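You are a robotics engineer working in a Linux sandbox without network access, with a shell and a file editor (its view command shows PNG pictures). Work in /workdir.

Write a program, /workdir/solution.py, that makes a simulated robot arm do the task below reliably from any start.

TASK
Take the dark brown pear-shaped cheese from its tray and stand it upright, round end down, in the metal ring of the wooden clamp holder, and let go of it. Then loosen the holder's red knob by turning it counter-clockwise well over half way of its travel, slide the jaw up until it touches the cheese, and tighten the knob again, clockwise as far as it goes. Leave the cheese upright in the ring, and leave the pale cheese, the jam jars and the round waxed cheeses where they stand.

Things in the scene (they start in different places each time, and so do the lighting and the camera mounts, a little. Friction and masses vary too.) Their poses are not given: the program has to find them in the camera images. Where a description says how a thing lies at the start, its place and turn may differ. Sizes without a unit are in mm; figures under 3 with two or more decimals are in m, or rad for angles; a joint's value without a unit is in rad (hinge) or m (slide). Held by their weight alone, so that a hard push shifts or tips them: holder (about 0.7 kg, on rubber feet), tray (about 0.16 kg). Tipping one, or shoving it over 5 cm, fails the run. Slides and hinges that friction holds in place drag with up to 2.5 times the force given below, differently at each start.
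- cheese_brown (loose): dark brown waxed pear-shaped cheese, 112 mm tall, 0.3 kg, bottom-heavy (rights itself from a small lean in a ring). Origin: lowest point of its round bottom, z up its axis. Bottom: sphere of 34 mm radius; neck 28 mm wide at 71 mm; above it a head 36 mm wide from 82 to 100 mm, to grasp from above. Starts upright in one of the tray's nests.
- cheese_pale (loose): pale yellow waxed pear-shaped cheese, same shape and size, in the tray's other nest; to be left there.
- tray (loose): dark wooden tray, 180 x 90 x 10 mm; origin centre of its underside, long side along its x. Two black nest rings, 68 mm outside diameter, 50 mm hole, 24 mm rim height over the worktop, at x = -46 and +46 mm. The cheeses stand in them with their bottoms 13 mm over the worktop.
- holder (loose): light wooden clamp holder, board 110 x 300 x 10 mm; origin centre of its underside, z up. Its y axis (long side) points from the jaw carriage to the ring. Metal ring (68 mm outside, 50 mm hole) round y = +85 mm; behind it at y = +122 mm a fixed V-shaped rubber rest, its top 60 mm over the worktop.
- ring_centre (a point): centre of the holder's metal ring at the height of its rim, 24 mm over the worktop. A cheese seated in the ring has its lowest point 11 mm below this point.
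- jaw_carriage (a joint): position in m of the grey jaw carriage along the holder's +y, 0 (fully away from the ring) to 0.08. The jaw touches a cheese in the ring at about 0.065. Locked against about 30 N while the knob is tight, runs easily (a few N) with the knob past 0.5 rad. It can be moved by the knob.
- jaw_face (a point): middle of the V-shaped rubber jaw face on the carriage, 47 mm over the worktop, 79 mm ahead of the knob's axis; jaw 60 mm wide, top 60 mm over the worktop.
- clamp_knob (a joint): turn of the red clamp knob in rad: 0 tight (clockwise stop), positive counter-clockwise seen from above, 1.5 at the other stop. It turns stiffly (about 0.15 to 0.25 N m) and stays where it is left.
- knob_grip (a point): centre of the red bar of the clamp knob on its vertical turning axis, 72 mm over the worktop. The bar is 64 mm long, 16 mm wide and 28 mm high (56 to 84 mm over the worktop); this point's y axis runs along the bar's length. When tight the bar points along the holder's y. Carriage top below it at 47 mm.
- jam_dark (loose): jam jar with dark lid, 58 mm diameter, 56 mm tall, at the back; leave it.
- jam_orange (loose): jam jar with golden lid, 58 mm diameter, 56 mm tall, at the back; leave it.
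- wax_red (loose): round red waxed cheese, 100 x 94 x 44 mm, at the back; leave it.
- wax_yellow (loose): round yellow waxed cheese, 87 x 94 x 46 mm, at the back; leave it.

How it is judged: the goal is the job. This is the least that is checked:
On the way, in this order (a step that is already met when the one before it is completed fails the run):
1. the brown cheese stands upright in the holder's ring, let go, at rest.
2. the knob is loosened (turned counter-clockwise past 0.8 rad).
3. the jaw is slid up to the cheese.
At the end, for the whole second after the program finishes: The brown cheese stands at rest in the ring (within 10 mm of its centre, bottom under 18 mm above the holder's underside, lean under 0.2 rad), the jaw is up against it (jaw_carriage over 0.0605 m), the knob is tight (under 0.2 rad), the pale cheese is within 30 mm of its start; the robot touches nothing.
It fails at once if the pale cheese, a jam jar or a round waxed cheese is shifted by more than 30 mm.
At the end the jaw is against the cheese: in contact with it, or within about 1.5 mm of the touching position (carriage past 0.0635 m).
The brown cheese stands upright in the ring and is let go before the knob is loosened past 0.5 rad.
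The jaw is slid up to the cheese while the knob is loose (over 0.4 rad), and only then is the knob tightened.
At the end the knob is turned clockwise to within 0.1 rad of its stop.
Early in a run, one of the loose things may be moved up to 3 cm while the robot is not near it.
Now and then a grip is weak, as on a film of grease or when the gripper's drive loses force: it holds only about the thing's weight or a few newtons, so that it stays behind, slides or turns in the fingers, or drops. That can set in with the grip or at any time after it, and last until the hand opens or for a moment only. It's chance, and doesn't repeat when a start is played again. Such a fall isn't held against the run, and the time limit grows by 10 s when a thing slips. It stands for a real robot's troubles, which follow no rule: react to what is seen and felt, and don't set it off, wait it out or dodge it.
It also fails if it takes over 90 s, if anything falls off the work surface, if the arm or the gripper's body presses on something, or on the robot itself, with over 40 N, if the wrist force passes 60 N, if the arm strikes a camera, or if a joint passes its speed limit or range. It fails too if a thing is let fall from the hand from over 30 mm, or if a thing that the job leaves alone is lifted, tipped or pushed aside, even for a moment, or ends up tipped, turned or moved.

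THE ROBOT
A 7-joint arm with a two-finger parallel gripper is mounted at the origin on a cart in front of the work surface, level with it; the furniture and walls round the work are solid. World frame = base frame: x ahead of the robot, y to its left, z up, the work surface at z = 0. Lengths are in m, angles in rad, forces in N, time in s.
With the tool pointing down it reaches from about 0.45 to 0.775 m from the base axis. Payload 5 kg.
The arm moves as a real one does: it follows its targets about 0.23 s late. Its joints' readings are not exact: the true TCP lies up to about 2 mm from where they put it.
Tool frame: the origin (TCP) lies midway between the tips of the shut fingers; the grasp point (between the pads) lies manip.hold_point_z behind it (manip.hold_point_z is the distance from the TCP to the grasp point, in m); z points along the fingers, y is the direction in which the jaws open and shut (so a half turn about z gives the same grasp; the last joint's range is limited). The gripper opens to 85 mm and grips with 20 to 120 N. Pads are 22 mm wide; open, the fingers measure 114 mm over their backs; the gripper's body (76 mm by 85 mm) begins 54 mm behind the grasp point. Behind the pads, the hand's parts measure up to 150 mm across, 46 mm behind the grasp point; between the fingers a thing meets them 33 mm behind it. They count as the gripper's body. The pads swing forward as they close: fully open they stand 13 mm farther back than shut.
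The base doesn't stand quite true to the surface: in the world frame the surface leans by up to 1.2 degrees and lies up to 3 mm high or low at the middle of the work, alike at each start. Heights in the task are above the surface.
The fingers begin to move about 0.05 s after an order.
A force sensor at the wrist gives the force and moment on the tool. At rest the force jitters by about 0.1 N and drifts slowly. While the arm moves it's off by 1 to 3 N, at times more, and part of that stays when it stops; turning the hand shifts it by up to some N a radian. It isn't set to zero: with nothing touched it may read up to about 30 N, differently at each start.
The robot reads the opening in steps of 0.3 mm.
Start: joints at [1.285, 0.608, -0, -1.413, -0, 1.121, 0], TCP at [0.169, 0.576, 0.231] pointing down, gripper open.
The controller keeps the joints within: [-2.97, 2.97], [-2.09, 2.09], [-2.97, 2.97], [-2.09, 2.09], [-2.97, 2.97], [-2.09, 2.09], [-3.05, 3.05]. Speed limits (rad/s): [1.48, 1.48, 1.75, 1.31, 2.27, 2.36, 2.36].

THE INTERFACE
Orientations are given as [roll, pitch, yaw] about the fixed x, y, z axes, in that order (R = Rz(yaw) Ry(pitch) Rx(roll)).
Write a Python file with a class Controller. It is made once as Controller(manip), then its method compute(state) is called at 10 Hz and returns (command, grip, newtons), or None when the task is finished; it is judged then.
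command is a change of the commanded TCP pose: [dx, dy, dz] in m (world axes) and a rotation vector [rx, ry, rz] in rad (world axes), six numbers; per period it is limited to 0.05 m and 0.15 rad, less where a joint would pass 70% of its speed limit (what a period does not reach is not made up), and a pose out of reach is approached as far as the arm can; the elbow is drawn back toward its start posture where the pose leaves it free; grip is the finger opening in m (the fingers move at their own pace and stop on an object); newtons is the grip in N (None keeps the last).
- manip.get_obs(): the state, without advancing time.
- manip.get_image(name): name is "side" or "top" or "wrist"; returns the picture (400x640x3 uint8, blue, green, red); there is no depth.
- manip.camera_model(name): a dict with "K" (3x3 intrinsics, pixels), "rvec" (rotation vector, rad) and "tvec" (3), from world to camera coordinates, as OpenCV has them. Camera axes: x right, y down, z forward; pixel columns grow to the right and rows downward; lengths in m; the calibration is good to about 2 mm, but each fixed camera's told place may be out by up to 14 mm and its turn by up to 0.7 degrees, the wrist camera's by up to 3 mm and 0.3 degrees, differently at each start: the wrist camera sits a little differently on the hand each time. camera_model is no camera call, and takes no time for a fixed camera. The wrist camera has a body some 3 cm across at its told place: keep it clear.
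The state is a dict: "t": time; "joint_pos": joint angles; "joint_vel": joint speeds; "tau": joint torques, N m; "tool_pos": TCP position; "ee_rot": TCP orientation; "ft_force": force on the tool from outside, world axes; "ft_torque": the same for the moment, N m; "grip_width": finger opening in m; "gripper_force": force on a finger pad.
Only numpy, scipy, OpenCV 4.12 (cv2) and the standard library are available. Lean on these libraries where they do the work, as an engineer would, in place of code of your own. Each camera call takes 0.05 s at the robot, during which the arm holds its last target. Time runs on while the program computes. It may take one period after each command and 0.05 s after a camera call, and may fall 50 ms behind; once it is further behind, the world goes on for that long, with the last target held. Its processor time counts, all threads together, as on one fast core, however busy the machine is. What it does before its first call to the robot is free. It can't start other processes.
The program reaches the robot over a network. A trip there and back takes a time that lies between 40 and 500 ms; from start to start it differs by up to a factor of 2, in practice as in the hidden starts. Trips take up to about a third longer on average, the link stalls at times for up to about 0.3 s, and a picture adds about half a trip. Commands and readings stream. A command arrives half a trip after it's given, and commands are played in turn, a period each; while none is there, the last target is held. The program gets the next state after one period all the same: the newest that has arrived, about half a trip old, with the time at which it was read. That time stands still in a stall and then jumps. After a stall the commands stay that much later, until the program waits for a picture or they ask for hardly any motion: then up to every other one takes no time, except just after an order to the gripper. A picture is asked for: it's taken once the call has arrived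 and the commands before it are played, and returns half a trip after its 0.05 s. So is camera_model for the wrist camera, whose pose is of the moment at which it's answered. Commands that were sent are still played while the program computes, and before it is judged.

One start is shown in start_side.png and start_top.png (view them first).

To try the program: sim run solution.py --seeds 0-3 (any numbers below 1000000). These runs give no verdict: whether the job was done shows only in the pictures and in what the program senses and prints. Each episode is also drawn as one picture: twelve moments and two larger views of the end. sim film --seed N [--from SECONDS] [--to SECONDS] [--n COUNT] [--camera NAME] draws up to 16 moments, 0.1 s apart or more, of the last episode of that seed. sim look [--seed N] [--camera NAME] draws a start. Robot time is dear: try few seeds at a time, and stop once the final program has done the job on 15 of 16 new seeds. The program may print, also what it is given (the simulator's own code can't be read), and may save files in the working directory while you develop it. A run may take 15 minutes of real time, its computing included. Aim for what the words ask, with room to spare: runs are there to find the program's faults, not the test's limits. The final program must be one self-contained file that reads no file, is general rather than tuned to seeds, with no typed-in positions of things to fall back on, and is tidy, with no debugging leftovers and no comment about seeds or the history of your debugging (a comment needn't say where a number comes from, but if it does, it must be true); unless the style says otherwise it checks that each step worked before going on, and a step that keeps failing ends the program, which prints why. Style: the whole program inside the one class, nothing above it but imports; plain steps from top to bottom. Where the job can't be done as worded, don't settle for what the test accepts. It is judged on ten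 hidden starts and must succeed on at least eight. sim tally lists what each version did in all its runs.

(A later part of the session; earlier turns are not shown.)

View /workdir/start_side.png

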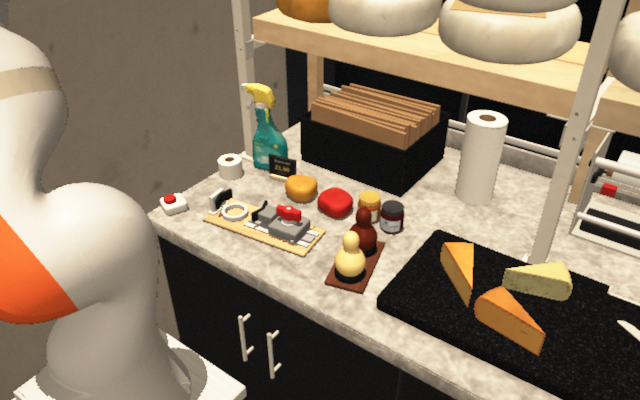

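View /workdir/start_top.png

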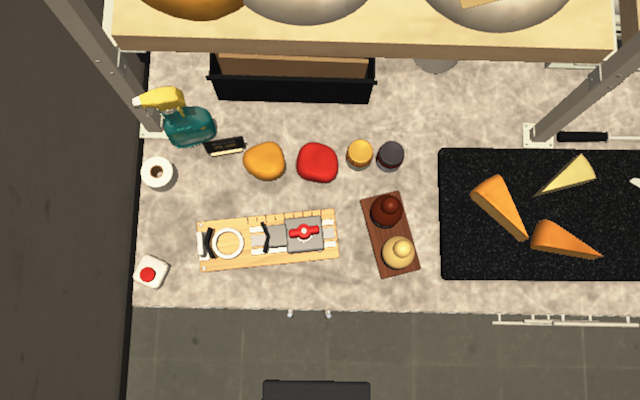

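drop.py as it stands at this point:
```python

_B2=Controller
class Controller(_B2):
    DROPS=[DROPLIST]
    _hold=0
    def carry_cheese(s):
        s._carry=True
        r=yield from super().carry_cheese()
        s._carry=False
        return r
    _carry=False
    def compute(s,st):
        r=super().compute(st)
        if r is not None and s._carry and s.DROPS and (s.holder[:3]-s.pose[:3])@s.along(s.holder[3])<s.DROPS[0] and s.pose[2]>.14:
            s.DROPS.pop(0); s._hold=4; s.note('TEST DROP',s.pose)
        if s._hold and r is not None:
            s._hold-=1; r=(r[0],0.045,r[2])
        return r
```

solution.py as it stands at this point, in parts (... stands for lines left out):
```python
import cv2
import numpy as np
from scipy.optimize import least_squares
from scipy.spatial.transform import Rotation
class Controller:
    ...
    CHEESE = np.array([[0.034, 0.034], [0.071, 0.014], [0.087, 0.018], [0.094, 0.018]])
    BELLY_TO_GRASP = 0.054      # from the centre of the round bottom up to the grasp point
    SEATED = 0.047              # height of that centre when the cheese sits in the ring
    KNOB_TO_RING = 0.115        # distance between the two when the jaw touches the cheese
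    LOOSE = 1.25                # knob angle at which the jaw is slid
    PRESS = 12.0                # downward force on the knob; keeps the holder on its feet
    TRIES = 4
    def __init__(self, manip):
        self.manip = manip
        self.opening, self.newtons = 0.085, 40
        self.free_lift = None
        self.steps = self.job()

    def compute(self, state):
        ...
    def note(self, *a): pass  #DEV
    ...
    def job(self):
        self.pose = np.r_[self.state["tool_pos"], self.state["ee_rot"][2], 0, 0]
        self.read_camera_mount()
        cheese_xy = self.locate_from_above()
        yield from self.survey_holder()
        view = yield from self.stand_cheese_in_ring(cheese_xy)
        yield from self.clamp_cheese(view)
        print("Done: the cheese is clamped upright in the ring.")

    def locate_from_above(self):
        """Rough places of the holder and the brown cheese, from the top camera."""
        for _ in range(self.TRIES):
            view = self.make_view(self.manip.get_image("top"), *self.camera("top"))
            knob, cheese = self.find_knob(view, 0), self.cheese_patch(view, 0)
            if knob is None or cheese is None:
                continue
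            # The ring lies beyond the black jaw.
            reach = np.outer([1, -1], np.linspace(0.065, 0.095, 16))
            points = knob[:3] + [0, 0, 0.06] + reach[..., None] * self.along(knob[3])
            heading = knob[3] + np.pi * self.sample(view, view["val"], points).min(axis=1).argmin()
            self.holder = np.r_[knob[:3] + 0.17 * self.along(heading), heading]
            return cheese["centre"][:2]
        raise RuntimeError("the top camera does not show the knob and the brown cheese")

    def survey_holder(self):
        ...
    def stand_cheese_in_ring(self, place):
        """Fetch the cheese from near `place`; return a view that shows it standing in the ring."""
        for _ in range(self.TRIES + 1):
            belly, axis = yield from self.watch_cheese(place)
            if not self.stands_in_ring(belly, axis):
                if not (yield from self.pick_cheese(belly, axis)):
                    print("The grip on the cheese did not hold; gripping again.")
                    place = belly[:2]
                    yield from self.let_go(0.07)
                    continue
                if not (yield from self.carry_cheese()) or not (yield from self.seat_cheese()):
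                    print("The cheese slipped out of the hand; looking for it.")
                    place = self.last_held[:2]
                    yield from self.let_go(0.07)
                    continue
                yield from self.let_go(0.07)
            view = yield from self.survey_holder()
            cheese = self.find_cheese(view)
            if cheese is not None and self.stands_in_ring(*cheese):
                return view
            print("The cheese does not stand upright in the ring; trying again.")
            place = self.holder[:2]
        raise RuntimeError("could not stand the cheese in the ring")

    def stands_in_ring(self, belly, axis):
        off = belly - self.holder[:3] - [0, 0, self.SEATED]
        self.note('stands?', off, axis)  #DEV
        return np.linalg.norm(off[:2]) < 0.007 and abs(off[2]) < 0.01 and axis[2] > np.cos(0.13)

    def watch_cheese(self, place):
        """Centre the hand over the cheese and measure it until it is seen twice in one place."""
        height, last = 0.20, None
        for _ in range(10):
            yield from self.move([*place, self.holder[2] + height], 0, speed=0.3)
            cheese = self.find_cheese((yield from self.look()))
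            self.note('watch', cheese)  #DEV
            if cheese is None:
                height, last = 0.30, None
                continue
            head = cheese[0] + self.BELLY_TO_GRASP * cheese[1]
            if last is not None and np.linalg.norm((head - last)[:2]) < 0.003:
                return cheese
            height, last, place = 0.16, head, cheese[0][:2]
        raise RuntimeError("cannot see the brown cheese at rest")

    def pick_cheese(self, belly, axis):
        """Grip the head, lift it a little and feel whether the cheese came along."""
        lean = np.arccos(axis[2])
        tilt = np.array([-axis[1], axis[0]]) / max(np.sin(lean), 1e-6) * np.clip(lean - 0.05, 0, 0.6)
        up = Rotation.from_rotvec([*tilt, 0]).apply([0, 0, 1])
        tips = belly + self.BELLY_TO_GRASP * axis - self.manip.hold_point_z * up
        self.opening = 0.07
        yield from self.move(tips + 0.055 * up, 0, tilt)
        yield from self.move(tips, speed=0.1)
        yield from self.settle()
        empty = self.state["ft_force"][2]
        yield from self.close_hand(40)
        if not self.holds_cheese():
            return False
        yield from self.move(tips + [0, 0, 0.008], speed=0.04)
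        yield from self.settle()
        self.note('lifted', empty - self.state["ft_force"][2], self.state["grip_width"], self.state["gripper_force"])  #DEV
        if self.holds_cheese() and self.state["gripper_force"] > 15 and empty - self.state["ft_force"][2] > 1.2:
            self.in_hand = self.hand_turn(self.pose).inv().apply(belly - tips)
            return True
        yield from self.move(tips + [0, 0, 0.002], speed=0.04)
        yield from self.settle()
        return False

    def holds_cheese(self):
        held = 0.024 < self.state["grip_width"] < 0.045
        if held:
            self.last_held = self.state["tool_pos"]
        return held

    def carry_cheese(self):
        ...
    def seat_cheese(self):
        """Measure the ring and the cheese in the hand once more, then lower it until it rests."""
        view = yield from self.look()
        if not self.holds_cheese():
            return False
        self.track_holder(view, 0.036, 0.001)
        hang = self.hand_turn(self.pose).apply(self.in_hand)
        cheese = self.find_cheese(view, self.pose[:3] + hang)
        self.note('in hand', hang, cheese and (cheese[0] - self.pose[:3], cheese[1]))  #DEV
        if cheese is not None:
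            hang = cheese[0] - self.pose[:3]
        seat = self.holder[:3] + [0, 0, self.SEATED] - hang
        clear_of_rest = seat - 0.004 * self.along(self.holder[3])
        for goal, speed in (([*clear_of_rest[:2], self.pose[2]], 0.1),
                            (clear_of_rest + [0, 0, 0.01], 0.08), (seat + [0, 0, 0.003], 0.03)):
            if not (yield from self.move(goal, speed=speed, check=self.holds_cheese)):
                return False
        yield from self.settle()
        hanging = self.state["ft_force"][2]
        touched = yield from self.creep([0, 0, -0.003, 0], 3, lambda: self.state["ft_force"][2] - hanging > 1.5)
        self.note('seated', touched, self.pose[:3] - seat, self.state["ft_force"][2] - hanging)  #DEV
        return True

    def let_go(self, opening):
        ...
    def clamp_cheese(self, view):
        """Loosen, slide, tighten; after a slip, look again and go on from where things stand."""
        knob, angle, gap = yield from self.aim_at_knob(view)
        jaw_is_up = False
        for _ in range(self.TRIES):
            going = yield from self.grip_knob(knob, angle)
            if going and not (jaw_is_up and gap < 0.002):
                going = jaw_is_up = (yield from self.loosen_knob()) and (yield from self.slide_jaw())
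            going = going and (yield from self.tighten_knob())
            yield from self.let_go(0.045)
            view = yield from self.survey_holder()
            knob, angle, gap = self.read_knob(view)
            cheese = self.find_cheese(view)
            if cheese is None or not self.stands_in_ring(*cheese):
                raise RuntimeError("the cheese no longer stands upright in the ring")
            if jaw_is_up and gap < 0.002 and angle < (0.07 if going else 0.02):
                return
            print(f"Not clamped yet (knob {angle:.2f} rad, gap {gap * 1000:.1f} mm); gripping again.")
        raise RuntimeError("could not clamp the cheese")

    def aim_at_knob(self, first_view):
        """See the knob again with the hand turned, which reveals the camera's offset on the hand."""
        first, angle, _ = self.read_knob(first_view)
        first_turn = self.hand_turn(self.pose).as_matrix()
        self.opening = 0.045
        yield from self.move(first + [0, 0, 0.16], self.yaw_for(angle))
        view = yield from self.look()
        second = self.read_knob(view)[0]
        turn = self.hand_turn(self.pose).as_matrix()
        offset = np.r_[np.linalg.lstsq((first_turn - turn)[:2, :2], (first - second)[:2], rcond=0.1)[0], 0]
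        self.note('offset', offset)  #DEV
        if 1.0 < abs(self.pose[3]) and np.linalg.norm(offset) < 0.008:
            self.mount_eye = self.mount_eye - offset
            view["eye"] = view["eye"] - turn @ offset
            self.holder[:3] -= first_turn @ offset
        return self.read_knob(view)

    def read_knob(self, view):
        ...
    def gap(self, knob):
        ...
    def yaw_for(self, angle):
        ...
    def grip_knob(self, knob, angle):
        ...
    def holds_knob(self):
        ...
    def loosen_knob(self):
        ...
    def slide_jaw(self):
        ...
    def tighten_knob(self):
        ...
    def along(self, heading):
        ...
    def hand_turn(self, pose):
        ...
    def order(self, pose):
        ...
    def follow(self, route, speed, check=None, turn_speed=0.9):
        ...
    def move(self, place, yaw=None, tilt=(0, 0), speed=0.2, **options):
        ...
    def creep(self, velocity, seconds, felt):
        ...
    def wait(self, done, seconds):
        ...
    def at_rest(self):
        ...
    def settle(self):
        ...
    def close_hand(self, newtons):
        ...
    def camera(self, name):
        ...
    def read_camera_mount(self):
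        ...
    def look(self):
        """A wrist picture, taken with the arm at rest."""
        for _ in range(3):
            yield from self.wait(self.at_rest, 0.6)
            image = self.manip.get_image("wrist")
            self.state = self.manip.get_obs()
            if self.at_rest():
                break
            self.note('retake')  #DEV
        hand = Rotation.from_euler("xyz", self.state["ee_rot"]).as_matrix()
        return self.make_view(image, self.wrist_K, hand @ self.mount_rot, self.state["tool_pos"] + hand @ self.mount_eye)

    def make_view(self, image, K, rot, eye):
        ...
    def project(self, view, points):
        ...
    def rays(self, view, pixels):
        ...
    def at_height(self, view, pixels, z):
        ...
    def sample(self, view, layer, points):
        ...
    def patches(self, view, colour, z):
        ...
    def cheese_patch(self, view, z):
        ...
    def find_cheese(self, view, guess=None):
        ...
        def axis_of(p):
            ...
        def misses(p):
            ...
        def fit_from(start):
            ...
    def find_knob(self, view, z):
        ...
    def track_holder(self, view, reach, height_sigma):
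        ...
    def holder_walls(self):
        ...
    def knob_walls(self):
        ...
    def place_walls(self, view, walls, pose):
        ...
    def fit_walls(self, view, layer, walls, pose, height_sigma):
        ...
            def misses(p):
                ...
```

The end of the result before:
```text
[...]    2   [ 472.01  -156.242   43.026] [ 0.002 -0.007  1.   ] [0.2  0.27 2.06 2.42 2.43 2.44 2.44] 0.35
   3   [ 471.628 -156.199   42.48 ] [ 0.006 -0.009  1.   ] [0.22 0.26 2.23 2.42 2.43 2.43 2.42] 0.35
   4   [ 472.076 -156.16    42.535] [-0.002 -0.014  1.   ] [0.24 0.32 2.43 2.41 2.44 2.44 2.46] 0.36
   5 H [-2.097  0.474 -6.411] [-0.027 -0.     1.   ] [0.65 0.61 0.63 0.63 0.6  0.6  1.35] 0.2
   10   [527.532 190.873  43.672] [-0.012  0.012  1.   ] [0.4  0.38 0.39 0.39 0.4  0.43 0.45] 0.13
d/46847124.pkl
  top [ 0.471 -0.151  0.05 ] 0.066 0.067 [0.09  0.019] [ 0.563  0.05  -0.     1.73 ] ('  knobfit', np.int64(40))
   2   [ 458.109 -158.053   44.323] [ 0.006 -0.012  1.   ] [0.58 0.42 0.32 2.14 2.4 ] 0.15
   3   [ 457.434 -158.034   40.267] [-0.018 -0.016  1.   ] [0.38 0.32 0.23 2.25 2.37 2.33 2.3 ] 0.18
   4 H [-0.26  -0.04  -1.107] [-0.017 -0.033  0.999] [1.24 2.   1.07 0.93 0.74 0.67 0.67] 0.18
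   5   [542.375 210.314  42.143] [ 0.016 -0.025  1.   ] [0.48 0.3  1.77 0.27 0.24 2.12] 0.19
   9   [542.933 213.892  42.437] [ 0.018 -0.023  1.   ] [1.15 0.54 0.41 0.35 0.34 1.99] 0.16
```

```bash
cd /workdir; python3 - <<'E'
s=open('src.py').read()
def rep(a,b):
    global s
    assert a in s,a
    s=s.replace(a,b)
rep('''        lean = np.arccos(axis[2])
        tilt = np.array([-axis[1], axis[0]]) / max(np.sin(lean), 1e-6) * np.clip(lean - 0.05, 0, 0.5)
''','''        lean, tilt = np.arccos(axis[2]), self.tilt_toward(axis)
        yaw = np.arctan(axis[1] / axis[0]) if lean > 0.5 else 0      # a strong lean must lie between the pads
''')
rep("tips + 0.055 * up, 0, tilt)","tips + 0.055 * up, yaw, tilt)")
rep('''    def holds_cheese(self):''','''    def tilt_toward(self, axis):
        """Tilt about x and y that takes the vertical toward `axis`; none for a slight lean."""
        lean = np.arccos(axis[2])
        return np.array([-axis[1], axis[0]]) / np.sin(lean) * min(lean, 0.5) if lean > 0.07 else np.zeros(2)

    def holds_cheese(self):''')
rep('''        if cheese is not None:
            hang = cheese[0] - self.pose[:3]
''','''        tilt = np.zeros(2)
        if cheese is not None:
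            tilt = -self.tilt_toward(cheese[1])
            hang = Rotation.from_rotvec([*tilt, 0]).apply(cheese[0] - self.pose[:3])
''')
rep("self.move(goal, speed=speed, check=hangs_free)","self.move(goal, 0, tilt, speed, check=hangs_free)")
rep('''        yield from self.settle()
        touched = yield from self.creep([0, 0, -0.0025''','''        yield from self.settle()
        touched = yield from self.creep([0, 0, -0.0025''')
open('src.py','w').write(s)
E
sed -i 's/and s.pose\[2\]>.14/and s.pose[2]>.12/' drop.py
(cat src.py wrap.py; sed 's/DROPLIST/0.12/' drop.py) > dev.py; sim run dev.py --seeds 4-5 | grep -v -E "knobfit|cheesefit| knob |loose|offset" | cut -c1-170
(cat src.py wrap.py; sed 's/DROPLIST/0.03/' drop.py) > dev.py; sim run dev.py --seeds 7 | grep -v -E "knobfit|cheesefit| knob |loose|offset" | cut -c1-170
```

```text
seed 4: ran (20.52 s, 1.38 s of it while the program computed)
  peaks (forces smoothed over 0.04 s; joint_speed as a share of its limit): {'wrist_N': 3.56, 'joint_speed': 0.42}
  printed:
    3.2   holderfit [ 0.4793  0.2271 -0.0062  1.5876] [  1.0653  -7.1083  -6.194  -16.1636] 64 89 [152, 153, 153, 153]
    5.5 watch (array([ 0.5678, -0.1051,  0.0404]), array([-0.0022, -0.0147,  0.9999]))
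    7.1 watch (array([ 0.5681, -0.1051,  0.041 ]), array([-0.0046, -0.0164,  0.9999]))
    7.1 pale [ 0.477  -0.0923] [-0.0911  0.0128]
    7.1 stands? [ 0.0888 -0.3322  0.0002] [-0.0046 -0.0164  0.9999]
    10.7 lifted 2.8162535399022675 0.035112000000000004 20.221970705897547
    12.1 TEST DROP [0.5461 0.1331 0.13   0.     0.     0.    ]
    The grip on the cheese did not hold; looking for it again.
    15.7 watch (array([0.625 , 0.1426, 0.0262]), array([-0.3331,  0.9428, -0.0121]))
    17.8 watch (array([0.6244, 0.1431, 0.0287]), array([ 0.3435,  0.91  , -0.2321]))
    18.8 watch (array([0.6242, 0.1432, 0.0283]), array([ 0.3475,  0.9116, -0.2197]))
    18.8 stands? [ 0.1449 -0.0839 -0.0125] [ 0.3475  0.9116 -0.2197]
    Stopped: the cheese lies where the hand cannot take it by the head
    log 43404269
seed 5: ran (19.14 s, 0.86 s of it while the program computed)
  peaks (forces smoothed over 0.04 s; joint_speed as a share of its limit): {'wrist_N': 4.1, 'joint_speed': 0.44}
  printed:
    3.2   holderfit [ 0.5215  0.2054 -0.0054  1.6711] [ 14.3867   1.5368  -5.3704 -94.1208] 64 91 [155, 155, 155, 155]
    5.4 watch (array([ 0.4412, -0.129 ,  0.037 ]), array([-0.0207, -0.0139,  0.9997]))
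    6.7 watch (array([ 0.4416, -0.1289,  0.0377]), array([-0.0236, -0.0156,  0.9996]))
    6.7 pale [ 0.5333 -0.1224] [0.0918 0.0064]
    6.7 stands? [-0.0799 -0.3342 -0.0039] [-0.0236 -0.0156  0.9996]
    10.0 lifted 2.9205483698804486 0.035112000000000004 19.66727433144115
    12.5 TEST DROP [0.5972 0.1134 0.1408 0.     0.     0.    ]
    The grip on the cheese did not hold; looking for it again.
    15.3 watch (array([0.608 , 0.1424, 0.0266]), array([0.4871, 0.7685, 0.415 ]))
    16.9 watch (array([0.6084, 0.1428, 0.0284]), array([ 0.4603,  0.8642, -0.2033]))
    17.6 watch (array([0.6087, 0.1429, 0.0292]), array([ 0.4587,  0.8631, -0.2115]))
    17.6 stands? [ 0.0872 -0.0624 -0.0124] [ 0.4587  0.8631 -0.2115]
    Stopped: the cheese lies where the hand cannot take it by the head
    log 64694570
seed 4 drawn, picture: /workdir/pics/film_17_4.png
seed 5 drawn, picture: /workdir/pics/film_17_5.png
2 run
seed 7: ran (18.91 s, 0.84 s of it while the program computed)
  peaks (forces smoothed over 0.04 s; joint_speed as a share of its limit): {'wrist_N': 4.97, 'joint_speed': 0.42}
  printed:
    3.0   holderfit [ 0.544   0.2617 -0.0026  1.4396] [  8.2743 -13.9803  -2.6293 -67.2932] 68 92 [146, 160, 160, 160]
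    5.2 watch (array([ 0.5479, -0.0708,  0.0437]), array([-0.0098, -0.0128,  0.9999]))
    6.7 watch (array([ 0.5483, -0.0707,  0.0445]), array([-0.0036, -0.0125,  0.9999]))
    6.7 pale [ 0.4643 -0.1081] [-0.084  -0.0374]
    6.7 stands? [ 0.0043 -0.3324  0.0002] [-0.0036 -0.0125  0.9999]
    10.0 lifted 3.789819322479322 0.034846 20.498441451927647
    11.9 TEST DROP [0.5591 0.2352 0.1395 0.     0.     0.    ]
    The grip on the cheese did not hold; looking for it again.
    15.5 watch (array([0.654 , 0.2027, 0.0321]), array([ 0.6885,  0.7243, -0.0376]))
    17.3 watch (array([0.6544, 0.2025, 0.0336]), array([ 0.6923,  0.7212, -0.0255]))
    17.3 stands? [ 0.1104 -0.0593 -0.0108] [ 0.6923  0.7212 -0.0255]
    Stopped: the cheese lies where the hand cannot take it by the head
    log 69945805
seed 7 drawn, picture: /workdir/pics/film_18_7.png
1 run
```

```bash
cd /workdir; python3 - <<'E'
import pickle,cv2,numpy as np
o=[]
for f in ('43404269','64694570','69945805'):
    L,V,N=pickle.load(open(f'd/{f}.pkl','rb')); o.append(np.hstack([V[i][1][0] for i in (1,4,-1)]))
cv2.imwrite('m.png',np.vstack(o))
import glob
for f in glob.glob('d/[0-9]*.pkl'):
    L,V,N=pickle.load(open(f,'rb')); g=np.array([(s['t'],s['gripper_force'],s['grip_width'],o) for s,p,o in L])
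    m=(g[:,1]>0.5)&(g[:,1]<14); print(f,[(round(a,1),round(b)) for a,b in g[m,:2]][:12])
E
sim film --seed 4 --from 12.2 --to 15.2 --n 16 --camera side
```

View /workdir/m.png

```text
d/30791638.pkl [(np.float64(9.1), 3)]
d/67867240.pkl []
d/64265090.pkl []
d/43404269.pkl [(np.float64(9.4), 3)]
d/53643308.pkl [(np.float64(21.1), 6), (np.float64(29.0), 14)]
d/31735424.pkl []
d/69945805.pkl []
d/50997088.pkl []
d/30653548.pkl []
d/48125194.pkl [(np.float64(9.3), 7), (np.float64(9.4), 6)]
d/56913980.pkl [(np.float64(14.2), 4), (np.float64(28.2), 4)]
d/64694570.pkl []
d/54033677.pkl [(np.float64(15.8), 1), (np.float64(49.5), 10)]
d/46847124.pkl []
d/43265648.pkl [(np.float64(8.8), 3)]
d/53261256.pkl [(np.float64(10.9), 12), (np.float64(29.9), 6)]
picture: /workdir/pics/part_3_4.png
```

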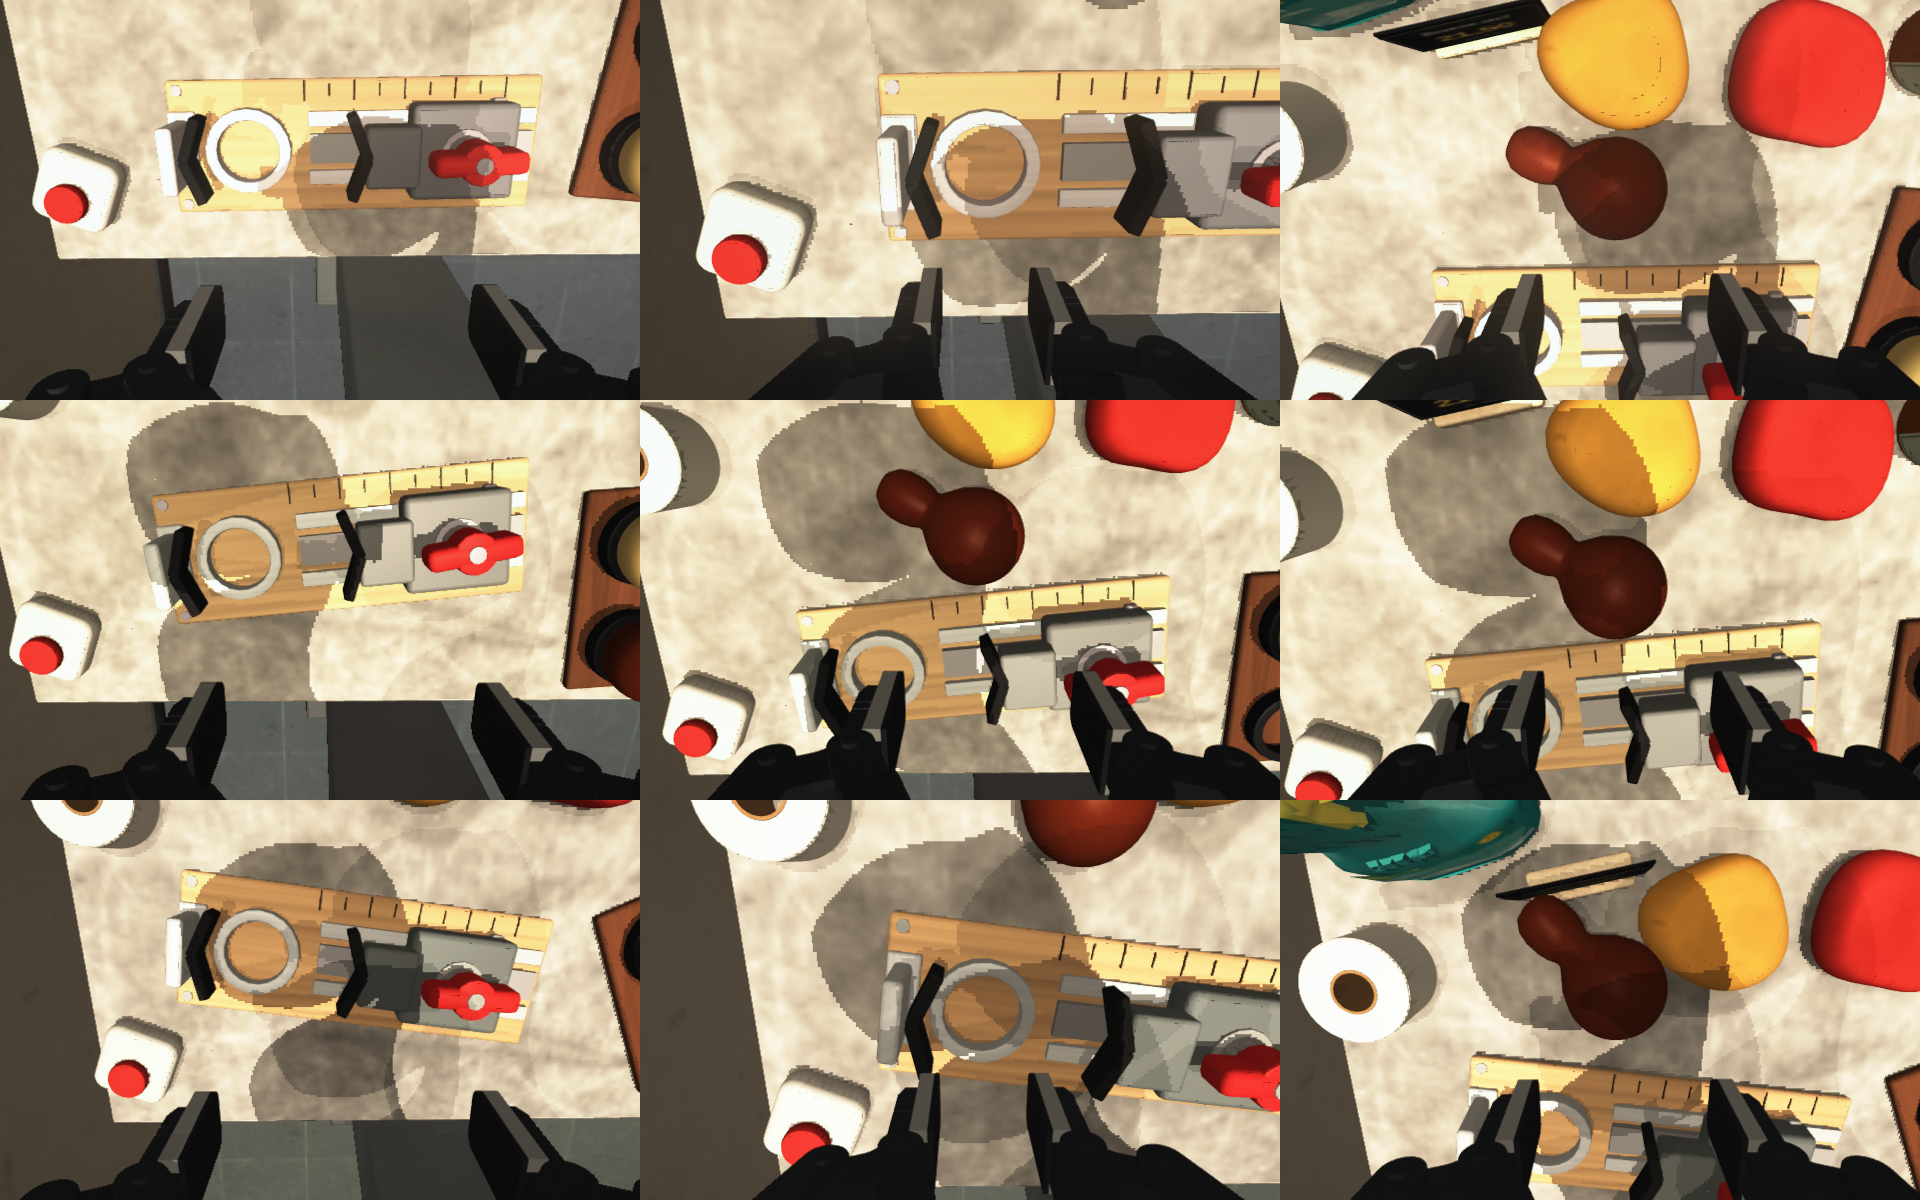

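```bash
cd /workdir; cat > exp.py <<'E'

_B2=Controller
class Controller(_B2):
    def close_hand(s,n):
        yield from super().close_hand(n)
        w=s.state['grip_width']
        for d in np.arange(-.003,.0021,.0005):
            s.opening=w+d
            yield from s.wait(lambda:False,.7)
            print(round(d*1e3,1),round(s.opening*1e3,2),round(s.state['grip_width']*1e3,2),round(s.state['gripper_force'],1))
        raise RuntimeError('test over')
E
cat src.py wrap.py exp.py > dev.py; sim run dev.py --seeds 7 | tail -16
```

```text
    6.6 stands? [ 0.0045 -0.3324  0.0009] [ 0.0001 -0.0128  0.9999]
    -3.0 31.85 34.85 21.0
    -2.5 32.35 34.85 21.0
    -2.0 32.85 34.85 21.0
    -1.5 33.35 34.85 21.0
    -1.0 33.85 34.85 21.0
    -0.5 34.35 34.85 21.0
    0.0 34.85 34.85 19.9
    0.5 35.35 35.38 5.7
    1.0 35.85 35.91 0.1
    1.5 36.35 36.44 0.0
    2.0 36.85 36.97 0.0
    Stopped: test over
    log 59420911
seed 7 drawn, picture: /workdir/pics/film_19_7.png
1 run
```

```bash
cd /workdir; python3 - <<'E'
s=open('src.py').read()
def rep(a,b):
    global s
    assert a in s,a
    s=s.replace(a,b)
a=s.index('    def pick_cheese'); b=s.index('    def tilt_toward')
s=s[:a]+'''    def pick_cheese(self, belly, axis, view):
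        """Grip the head, lift it a little and feel whether the cheese came along."""
        head = belly + self.BELLY_TO_GRASP * axis
        if head[0] > self.SHELF_LIMIT or np.linalg.norm(head[:2]) < 0.42:
            raise RuntimeError("the cheese has come to lie out of reach")
        lying = axis[2] < np.cos(0.6)
        if lying:
            # Pads on both sides of the head, the camera on the side away from the shelf.
            yaw, tilt = (np.arctan2(axis[1], axis[0]) + 2.6) % np.pi - 2.6, np.zeros(2)
            tips = np.r_[head[:2], max(head[2] - 0.013, self.holder[2] + 0.007)]
            if not self.room_for_fingers(view, tips, yaw):
                raise RuntimeError("the cheese lies where the fingers have no room beside its head")
            self.opening, above = 0.05, np.r_[tips[:2], self.holder[2] + 0.15]
        else:
            yaw, tilt = 0, self.tilt_toward(axis)
            up = Rotation.from_rotvec([*tilt, 0]).apply([0, 0, 1])
            tips = head - self.manip.hold_point_z * up
            self.opening, above = 0.06, tips + 0.055 * up
        yield from self.move(above, yaw, tilt)
        yield from self.move(tips, speed=0.1)
        yield from self.settle()
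        empty = self.state["ft_force"][2]
        yield from self.close_hand(20)
        width = self.state["grip_width"]
        if not 0.026 < width < 0.042:
            return False
        if lying:
            belly = yield from self.roll_upright(belly, axis)
            tips = self.pose[:3]
        # Should the cheese slip out, the fingers must not shut above it on the way down.
        self.opening = width - 0.003
        yield from self.move(tips + [0, 0, 0.008], speed=0.04)
        yield from self.settle()
        weight = empty - self.state["ft_force"][2]
        self.note('lifted', weight, self.state["grip_width"], self.state["gripper_force"])  #DEV
        if self.holds_cheese() and self.state["gripper_force"] > 10 and weight > 1:
            self.in_hand = self.hand_turn(self.pose).inv().apply(belly - tips)
            return True
        yield from self.move(tips + [0, 0, 0.002], speed=0.04)
        yield from self.settle()
        return False

    def room_for_fingers(self, view, tips, yaw):
        """Whether bare worktop shows where the fingers go down; high up they clear the low things."""
        if tips[2] > self.holder[2] + 0.05:
            return True
        ahead, across = self.along(yaw), self.along(yaw + np.pi / 2)
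        points = [[tips + a * ahead + s * b * across for a in (-0.008, 0, 0.008) for b in (0.028, 0.032, 0.036)]
                  for s in (-1, 1)]
        bare = self.sample(view, view["wood"], np.array(points)) < 0.38
        self.note('room', bare.mean(axis=1))  #DEV
        return bare.mean(axis=1).min() > 0.6

    def roll_upright(self, belly, axis):
        """Pinch the head so lightly that it pivots, and roll the cheese upright; return its new centre."""
        self.opening = self.state["grip_width"] + 0.0003
        for _ in range(3):
            yield from self.wait(lambda: False, 0.6)
            self.note('pinch', self.state["gripper_force"])  #DEV
            self.opening += (self.state["gripper_force"] - 5) / 35000
        start = np.arccos(axis[2])
        flat = self.along(np.arctan2(axis[1], axis[0]))
        grip_to_tips = self.pose[:3] - belly - self.BELLY_TO_GRASP * axis
        route = []
        for lean in np.linspace(start, 0, 12)[1:]:
            centre = belly - 0.034 * (start - lean) * flat
            head = centre + self.BELLY_TO_GRASP * (np.sin(lean) * flat + [0, 0, np.cos(lean)])
            route.append([*(head + grip_to_tips), *self.pose[3:]])
        yield from self.follow(route, 0.08)
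        yield from self.settle()
        return centre

'''+s[b:]
rep("                    return cheese\n","                    return *cheese, view\n")
rep('''        belly, axis = yield from self.watch_cheese(place)
        self.pale''','''        belly, axis, view = yield from self.watch_cheese(place)
        self.pale''')
rep("self.stand_cheese_in_ring(belly, axis)","self.stand_cheese_in_ring(belly, axis, view)")
rep("def stand_cheese_in_ring(self, belly, axis)","def stand_cheese_in_ring(self, belly, axis, view)")
rep("                belly, axis = yield from self.watch","                belly, axis, view = yield from self.watch")
rep("self.pick_cheese(belly, axis)","self.pick_cheese(belly, axis, view)")
rep("min(lean, 0.5) if lean","min(lean, 0.6) if lean")
rep('''        if not (yield from self.move(start, 0, speed=0.18, check=self.holds_cheese)):
            return False
        return (yield from self.follow([[*point, 0, 0, 0] for point in route], 0.27, self.holds_cheese))
''','''        return ((yield from self.move(start, speed=0.18, check=self.holds_cheese))
                and (yield from self.follow([[*point, 0, 0, 0] for point in route], 0.27, self.holds_cheese)))
''')
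rep('''        for _ in range(3):
            view = yield from self.look()
            if not self.holds_cheese():
                return False
''','''        for _ in range(3):
            view = yield from self.look()
            if not self.holds_cheese():
                return False
''')
open('src.py','w').write(s)
E
(cat src.py wrap.py; sed 's/DROPLIST/0.12/' drop.py) > dev.py; sim run dev.py --seeds 4-5 | grep -v -E "knobfit|cheesefit| knob |loose|offset" | cut -c1-170
```

```text
seed 4: ran (20.59 s, 1.43 s of it while the program computed)
  peaks (forces smoothed over 0.04 s; joint_speed as a share of its limit): {'wrist_N': 3.62, 'joint_speed': 0.42}
  printed:
    3.2   holderfit [ 0.4793  0.2271 -0.0062  1.5876] [  1.0653  -7.1083  -6.194  -16.1636] 64 89 [152, 153, 153, 153]
    5.6 watch (array([ 0.5674, -0.105 ,  0.0375]), array([-0.0027, -0.0178,  0.9998]))
    7.0 watch (array([ 0.5675, -0.1052,  0.0383]), array([-0.0012, -0.019 ,  0.9998]))
    7.0 pale [ 0.4764 -0.0924] [-0.0911  0.0128]
    7.0 stands? [ 0.0882 -0.3322 -0.0024] [-0.0012 -0.019   0.9998]
    10.6 lifted 2.8224597921198287 0.035112000000000004 19.741217811824754
    12.0 TEST DROP [0.5461 0.1331 0.13   0.     0.     0.    ]
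    The grip on the cheese did not hold; looking for it again.
    15.7 watch (array([0.6277, 0.1414, 0.0258]), array([-0.2958,  0.9544, -0.0416]))
    17.9 watch (array([0.6271, 0.142 , 0.0287]), array([ 0.3809,  0.8964, -0.2267]))
    18.9 watch (array([0.6267, 0.1419, 0.028 ]), array([ 0.3906,  0.8986, -0.2   ]))
    18.9 stands? [ 0.1474 -0.0851 -0.0128] [ 0.3906  0.8986 -0.2   ]
    18.9 room [1.     0.5556]
    Stopped: the cheese lies where the fingers have no room beside its head
    log 43672694
seed 5: ran (65.79 s, 1.72 s of it while the program computed)
  peaks (forces smoothed over 0.04 s; joint_speed as a share of its limit): {'wrist_N': 28.38, 'joint_speed': 0.48}
  printed:
    3.2   holderfit [ 0.5215  0.2054 -0.0054  1.6711] [ 14.391    1.5324  -5.3758 -94.1583] 64 91 [155, 155, 155, 155]
    5.5 watch (array([ 0.4412, -0.129 ,  0.0368]), array([-0.0232, -0.0156,  0.9996]))
    6.8 watch (array([ 0.4421, -0.1288,  0.0395]), array([-0.0139, -0.0148,  0.9998]))
    6.8 pale [ 0.5338 -0.1224] [0.0918 0.0064]
    6.8 stands? [-0.0794 -0.3342 -0.0021] [-0.0139 -0.0148  0.9998]
    10.1 lifted 2.9860670178057482 0.035112000000000004 20.25890339165926
    12.6 TEST DROP [0.5971 0.1137 0.1407 0.     0.     0.    ]
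    The grip on the cheese did not hold; looking for it again.
    15.5 watch (array([0.6066, 0.1432, 0.027 ]), array([0.4796, 0.7759, 0.4098]))
    17.1 watch (array([0.607 , 0.1436, 0.029 ]), array([ 0.4561,  0.864 , -0.2134]))
    17.7 watch (array([0.6069, 0.1436, 0.0284]), array([ 0.4575,  0.8661, -0.2013]))
    17.7 stands? [ 0.0854 -0.0618 -0.0132] [ 0.4575  0.8661 -0.2013]
    17.7 room [1. 1.]
    23.9 pinch 9.871867515030317
    24.5 pinch 7.5216676606214605
    25.1 pinch 6.396134145761607
    30.7 lifted 2.89676572034681 0.035378 20.292489510029554
    35.3   holderfit [ 0.4948  0.2158 -0.0054  1.6709] [-26.6642  10.4183  -0.01    -0.1501] 4 35 [0, 39, 39, 36]
    36.8   holderfit [ 0.4955  0.2158 -0.0054  1.6712] [-25.969   10.427   -0.01     0.1508] 20 60 [0, 80, 80, 80]
    36.8 in hand [ 0.     0.    -0.041] (array([ 0.007 ,  0.0066, -0.0412]), array([-0.2181, -0.1431,  0.9654]))
    40.4 seated True [0.    0.    0.002] 3.81276118337699
    42.7   holderfit [ 0.4954  0.2168 -0.0053  1.671 ] [-0.2557  0.9682  0.1095 -0.1849] 38 62 [101, 101, 101, 60]
    42.7 stands? [-0.0003  0.0001  0.    ] [0.0208 0.0172 0.9996]
    50.9   holderfit [ 0.4942  0.2175 -0.0053  1.6695] [ 0.4143 -0.1949  0.01   -1.5657] 20 28 [48, 48, 48, 45]
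    56.0   holderfit [ 0.4938  0.2181 -0.0053  1.6715] [-0.3682  0.526   0.01    2.0017] 22 41 [63, 63, 63, 63]
    56.0 slid True -0.00015993599130573188 8.594260249008848
    60.4 tight True -0.0224999999999993 0.3190930177473006
    64.2   holderfit [ 0.4937  0.2178 -0.0055  1.6696] [-0.049  -0.3431 -0.2173 -1.8935] 31 62 [93, 93, 93, 59]
    64.2 stands? [-0.0002  0.0011  0.0016] [0.0254 0.0134 0.9996]
    Done: the cheese is clamped upright in the ring.
    log 54024501
seed 4 drawn, picture: /workdir/pics/film_21_4.png
seed 5 drawn, picture: /workdir/pics/film_21_5.png
2 run
```

```bash
cd /workdir; python3 - <<'E'
s=open('src.py').read()
def rep(a,b):
    global s
    assert a in s,a
    s=s.replace(a,b)
rep("(0.028, 0.032, 0.036)","(0.027, 0.03, 0.033)"); rep("self.opening, above = 0.05,","self.opening, above = 0.048,")
rep("np.cos(0.13)","np.cos(0.11)")
rep("touched = yield from self.creep([0, 0, -0.0025","yield from self.creep([0, 0, -0.0025"); rep("'seated', touched,","'seated',")
rep('''        print("Done: the cheese is clamped upright in the ring.")
''','')
rep('''                return
            print(f"Not''','''                print(f"Done: knob {angle:.3f} rad, gap {gap * 1000:.1f} mm, lean {np.arccos(cheese[1][2]):.3f} rad.")
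                return
            print(f"Not''')
rep('''        if 1.0 < abs(self.pose[3]) and np.linalg.norm(offset) < 0.008:''','''        if np.linalg.norm(offset) < 0.008:''')
rep('''        self.free_lift = None
        self.steps''','''        self.free_lift = None       # while the knob is held: the upward force read with the hand free
        self.steps''')
open('src.py','w').write(s)
E
cat > exp.py <<'E'

_B2=Controller
class Controller(_B2):
    _at=None; _todo={'slide':12,'tight':12}; _weak=False
    def slide_jaw(s):
        s._at=s._todo.pop('slide',None); return (yield from super().slide_jaw())
    def tighten_knob(s):
        s._at=s._todo.pop('tight',None); return (yield from super().tighten_knob())
    def compute(s,st):
        r=super().compute(st)
        if s._at is not None:
            s._at-=1
            if s._at==0: s._weak=True; s._at=None; s.note('TEST SLIP')
        if r is not None and r[1]>0.01: s._weak=False
        return (r[0],0.032,r[2]) if r is not None and s._weak else r
E
cat src.py wrap.py exp.py > dev.py; sim run dev.py --seeds 10 | grep -v -E "knobfit|cheesefit" | cut -c1-150
```

```text
seed 10: ran (57.75 s, 1.59 s of it while the program computed)
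  peaks (forces smoothed over 0.04 s; joint_speed as a share of its limit): {'wrist_N': 19.49, 'joint_speed': 0.43}
  printed:
    3.0   holderfit [ 0.5041  0.2206 -0.0057  1.3995] [ -3.9242 -14.0385  -5.6543  -3.8727] 64 92 [154, 156, 156, 156]
    5.3 watch (array([ 0.5925, -0.0884,  0.0415]), array([-0.0087, -0.0232,  0.9997]))
    6.6 watch (array([ 0.5924, -0.0885,  0.0407]), array([-0.0136, -0.0208,  0.9997]))
    6.6 pale [ 0.5112 -0.1317] [-0.0812 -0.0432]
    6.6 stands? [ 0.0883 -0.3091 -0.0006] [-0.0136 -0.0208  0.9997]
    10.0 lifted 3.591265983906144 0.035112000000000004 20.33761760336347
    12.9   holderfit [ 0.5114  0.1993 -0.0057  1.3987] [  7.2481 -21.2878   0.01    -0.7711] 32 56 [12, 88, 87, 72]
    12.9 in hand [ 0.0007  0.0011 -0.0353] (array([ 0.0007,  0.0009, -0.0363]), array([-0.0261,  0.0081,  0.9996]))
    16.9 seated [0.     0.     0.0013] 3.9954700751605845
    19.4   holderfit [ 0.5108  0.2008 -0.0054  1.4001] [-0.4227  1.4565  0.3012  1.3862] 40 63 [103, 103, 103, 75]
    19.4 stands? [-0.0003 -0.0001 -0.0004] [-0.012   0.0213  0.9997]
    19.4 knob [ 0.4843  0.0439 -0.0054  1.4132] 0.013119279503906789 0.043604492889092586
    22.6 knob [ 0.4882  0.0436 -0.0054  1.4124] 0.012278306993756871 0.043291361154748895
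    22.6 offset [-0.0018 -0.0019  0.    ]
    22.6 knob [ 0.4861  0.0421 -0.0054  1.4124] 0.012278293561658105 0.043604492335162795
    28.1   holderfit [ 0.5127  0.1988 -0.0054  1.3997] [ 0.0895 -0.1827  0.01   -0.4082] 21 32 [53, 53, 53, 53]
    28.1 loose 1.2504082081970465
    29.2 TEST SLIP
    32.1   holderfit [ 0.5125  0.199  -0.0054  1.3993] [-0.4873  0.3055 -0.0753 -0.3317] 41 61 [102, 102, 102, 56]
    32.1 knob [ 0.4888  0.0588 -0.0055  2.6507] 1.2513621761161529 0.026720305537593678
    32.1 stands? [-0.0002 -0.0002  0.0007] [-0.0087  0.0178  0.9998]
    Not clamped yet (knob 1.25 rad, gap 26.7 mm); gripping again.
    35.9   holderfit [ 0.5128  0.199  -0.0054  1.3996] [ 0.3459 -0.0176  0.01    0.2351] 22 39 [61, 61, 46, 61]
    35.9 loose 1.249764945358696
    39.8   holderfit [ 0.5128  0.1993 -0.0054  1.4009] [-0.0799  0.2594  0.01    1.3087] 25 42 [63, 63, 63, 67]
    39.8 slid True -5.731609777764879e-05 7.543503520843494
    40.9 TEST SLIP
    44.8   holderfit [ 0.5125  0.199  -0.0055  1.3994] [-0.5698 -0.1961 -0.0304 -1.4597] 30 61 [91, 91, 58, 91]
    44.8 knob [ 0.4934  0.0847 -0.0055  2.2045] 0.8050547536843156 0.0003526602462141648
    44.8 stands? [-0.0002  0.0003 -0.0002] [-0.0103  0.0199  0.9997]
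    Not clamped yet (knob 0.81 rad, gap 0.4 mm); gripping again.
    52.0 tight True -0.01999999999999935 0.20501025772395298
    56.2   holderfit [ 0.5125  0.1989 -0.0055  1.3987] [-0.4874 -0.0124 -0.032  -0.7292] 30 62 [92, 92, 61, 61]
    56.2 knob [ 0.4931  0.0844 -0.0055  1.3959] -0.002812915648289227 0.0006679379102419308
    56.2 stands? [-0.     -0.0001  0.0013] [-0.0041  0.0212  0.9998]
    Done: knob -0.003 rad, gap 0.7 mm, lean 0.022 rad.
    log 55365335
seed 10 drawn, picture: /workdir/pics/film_22_10.png
1 run
```

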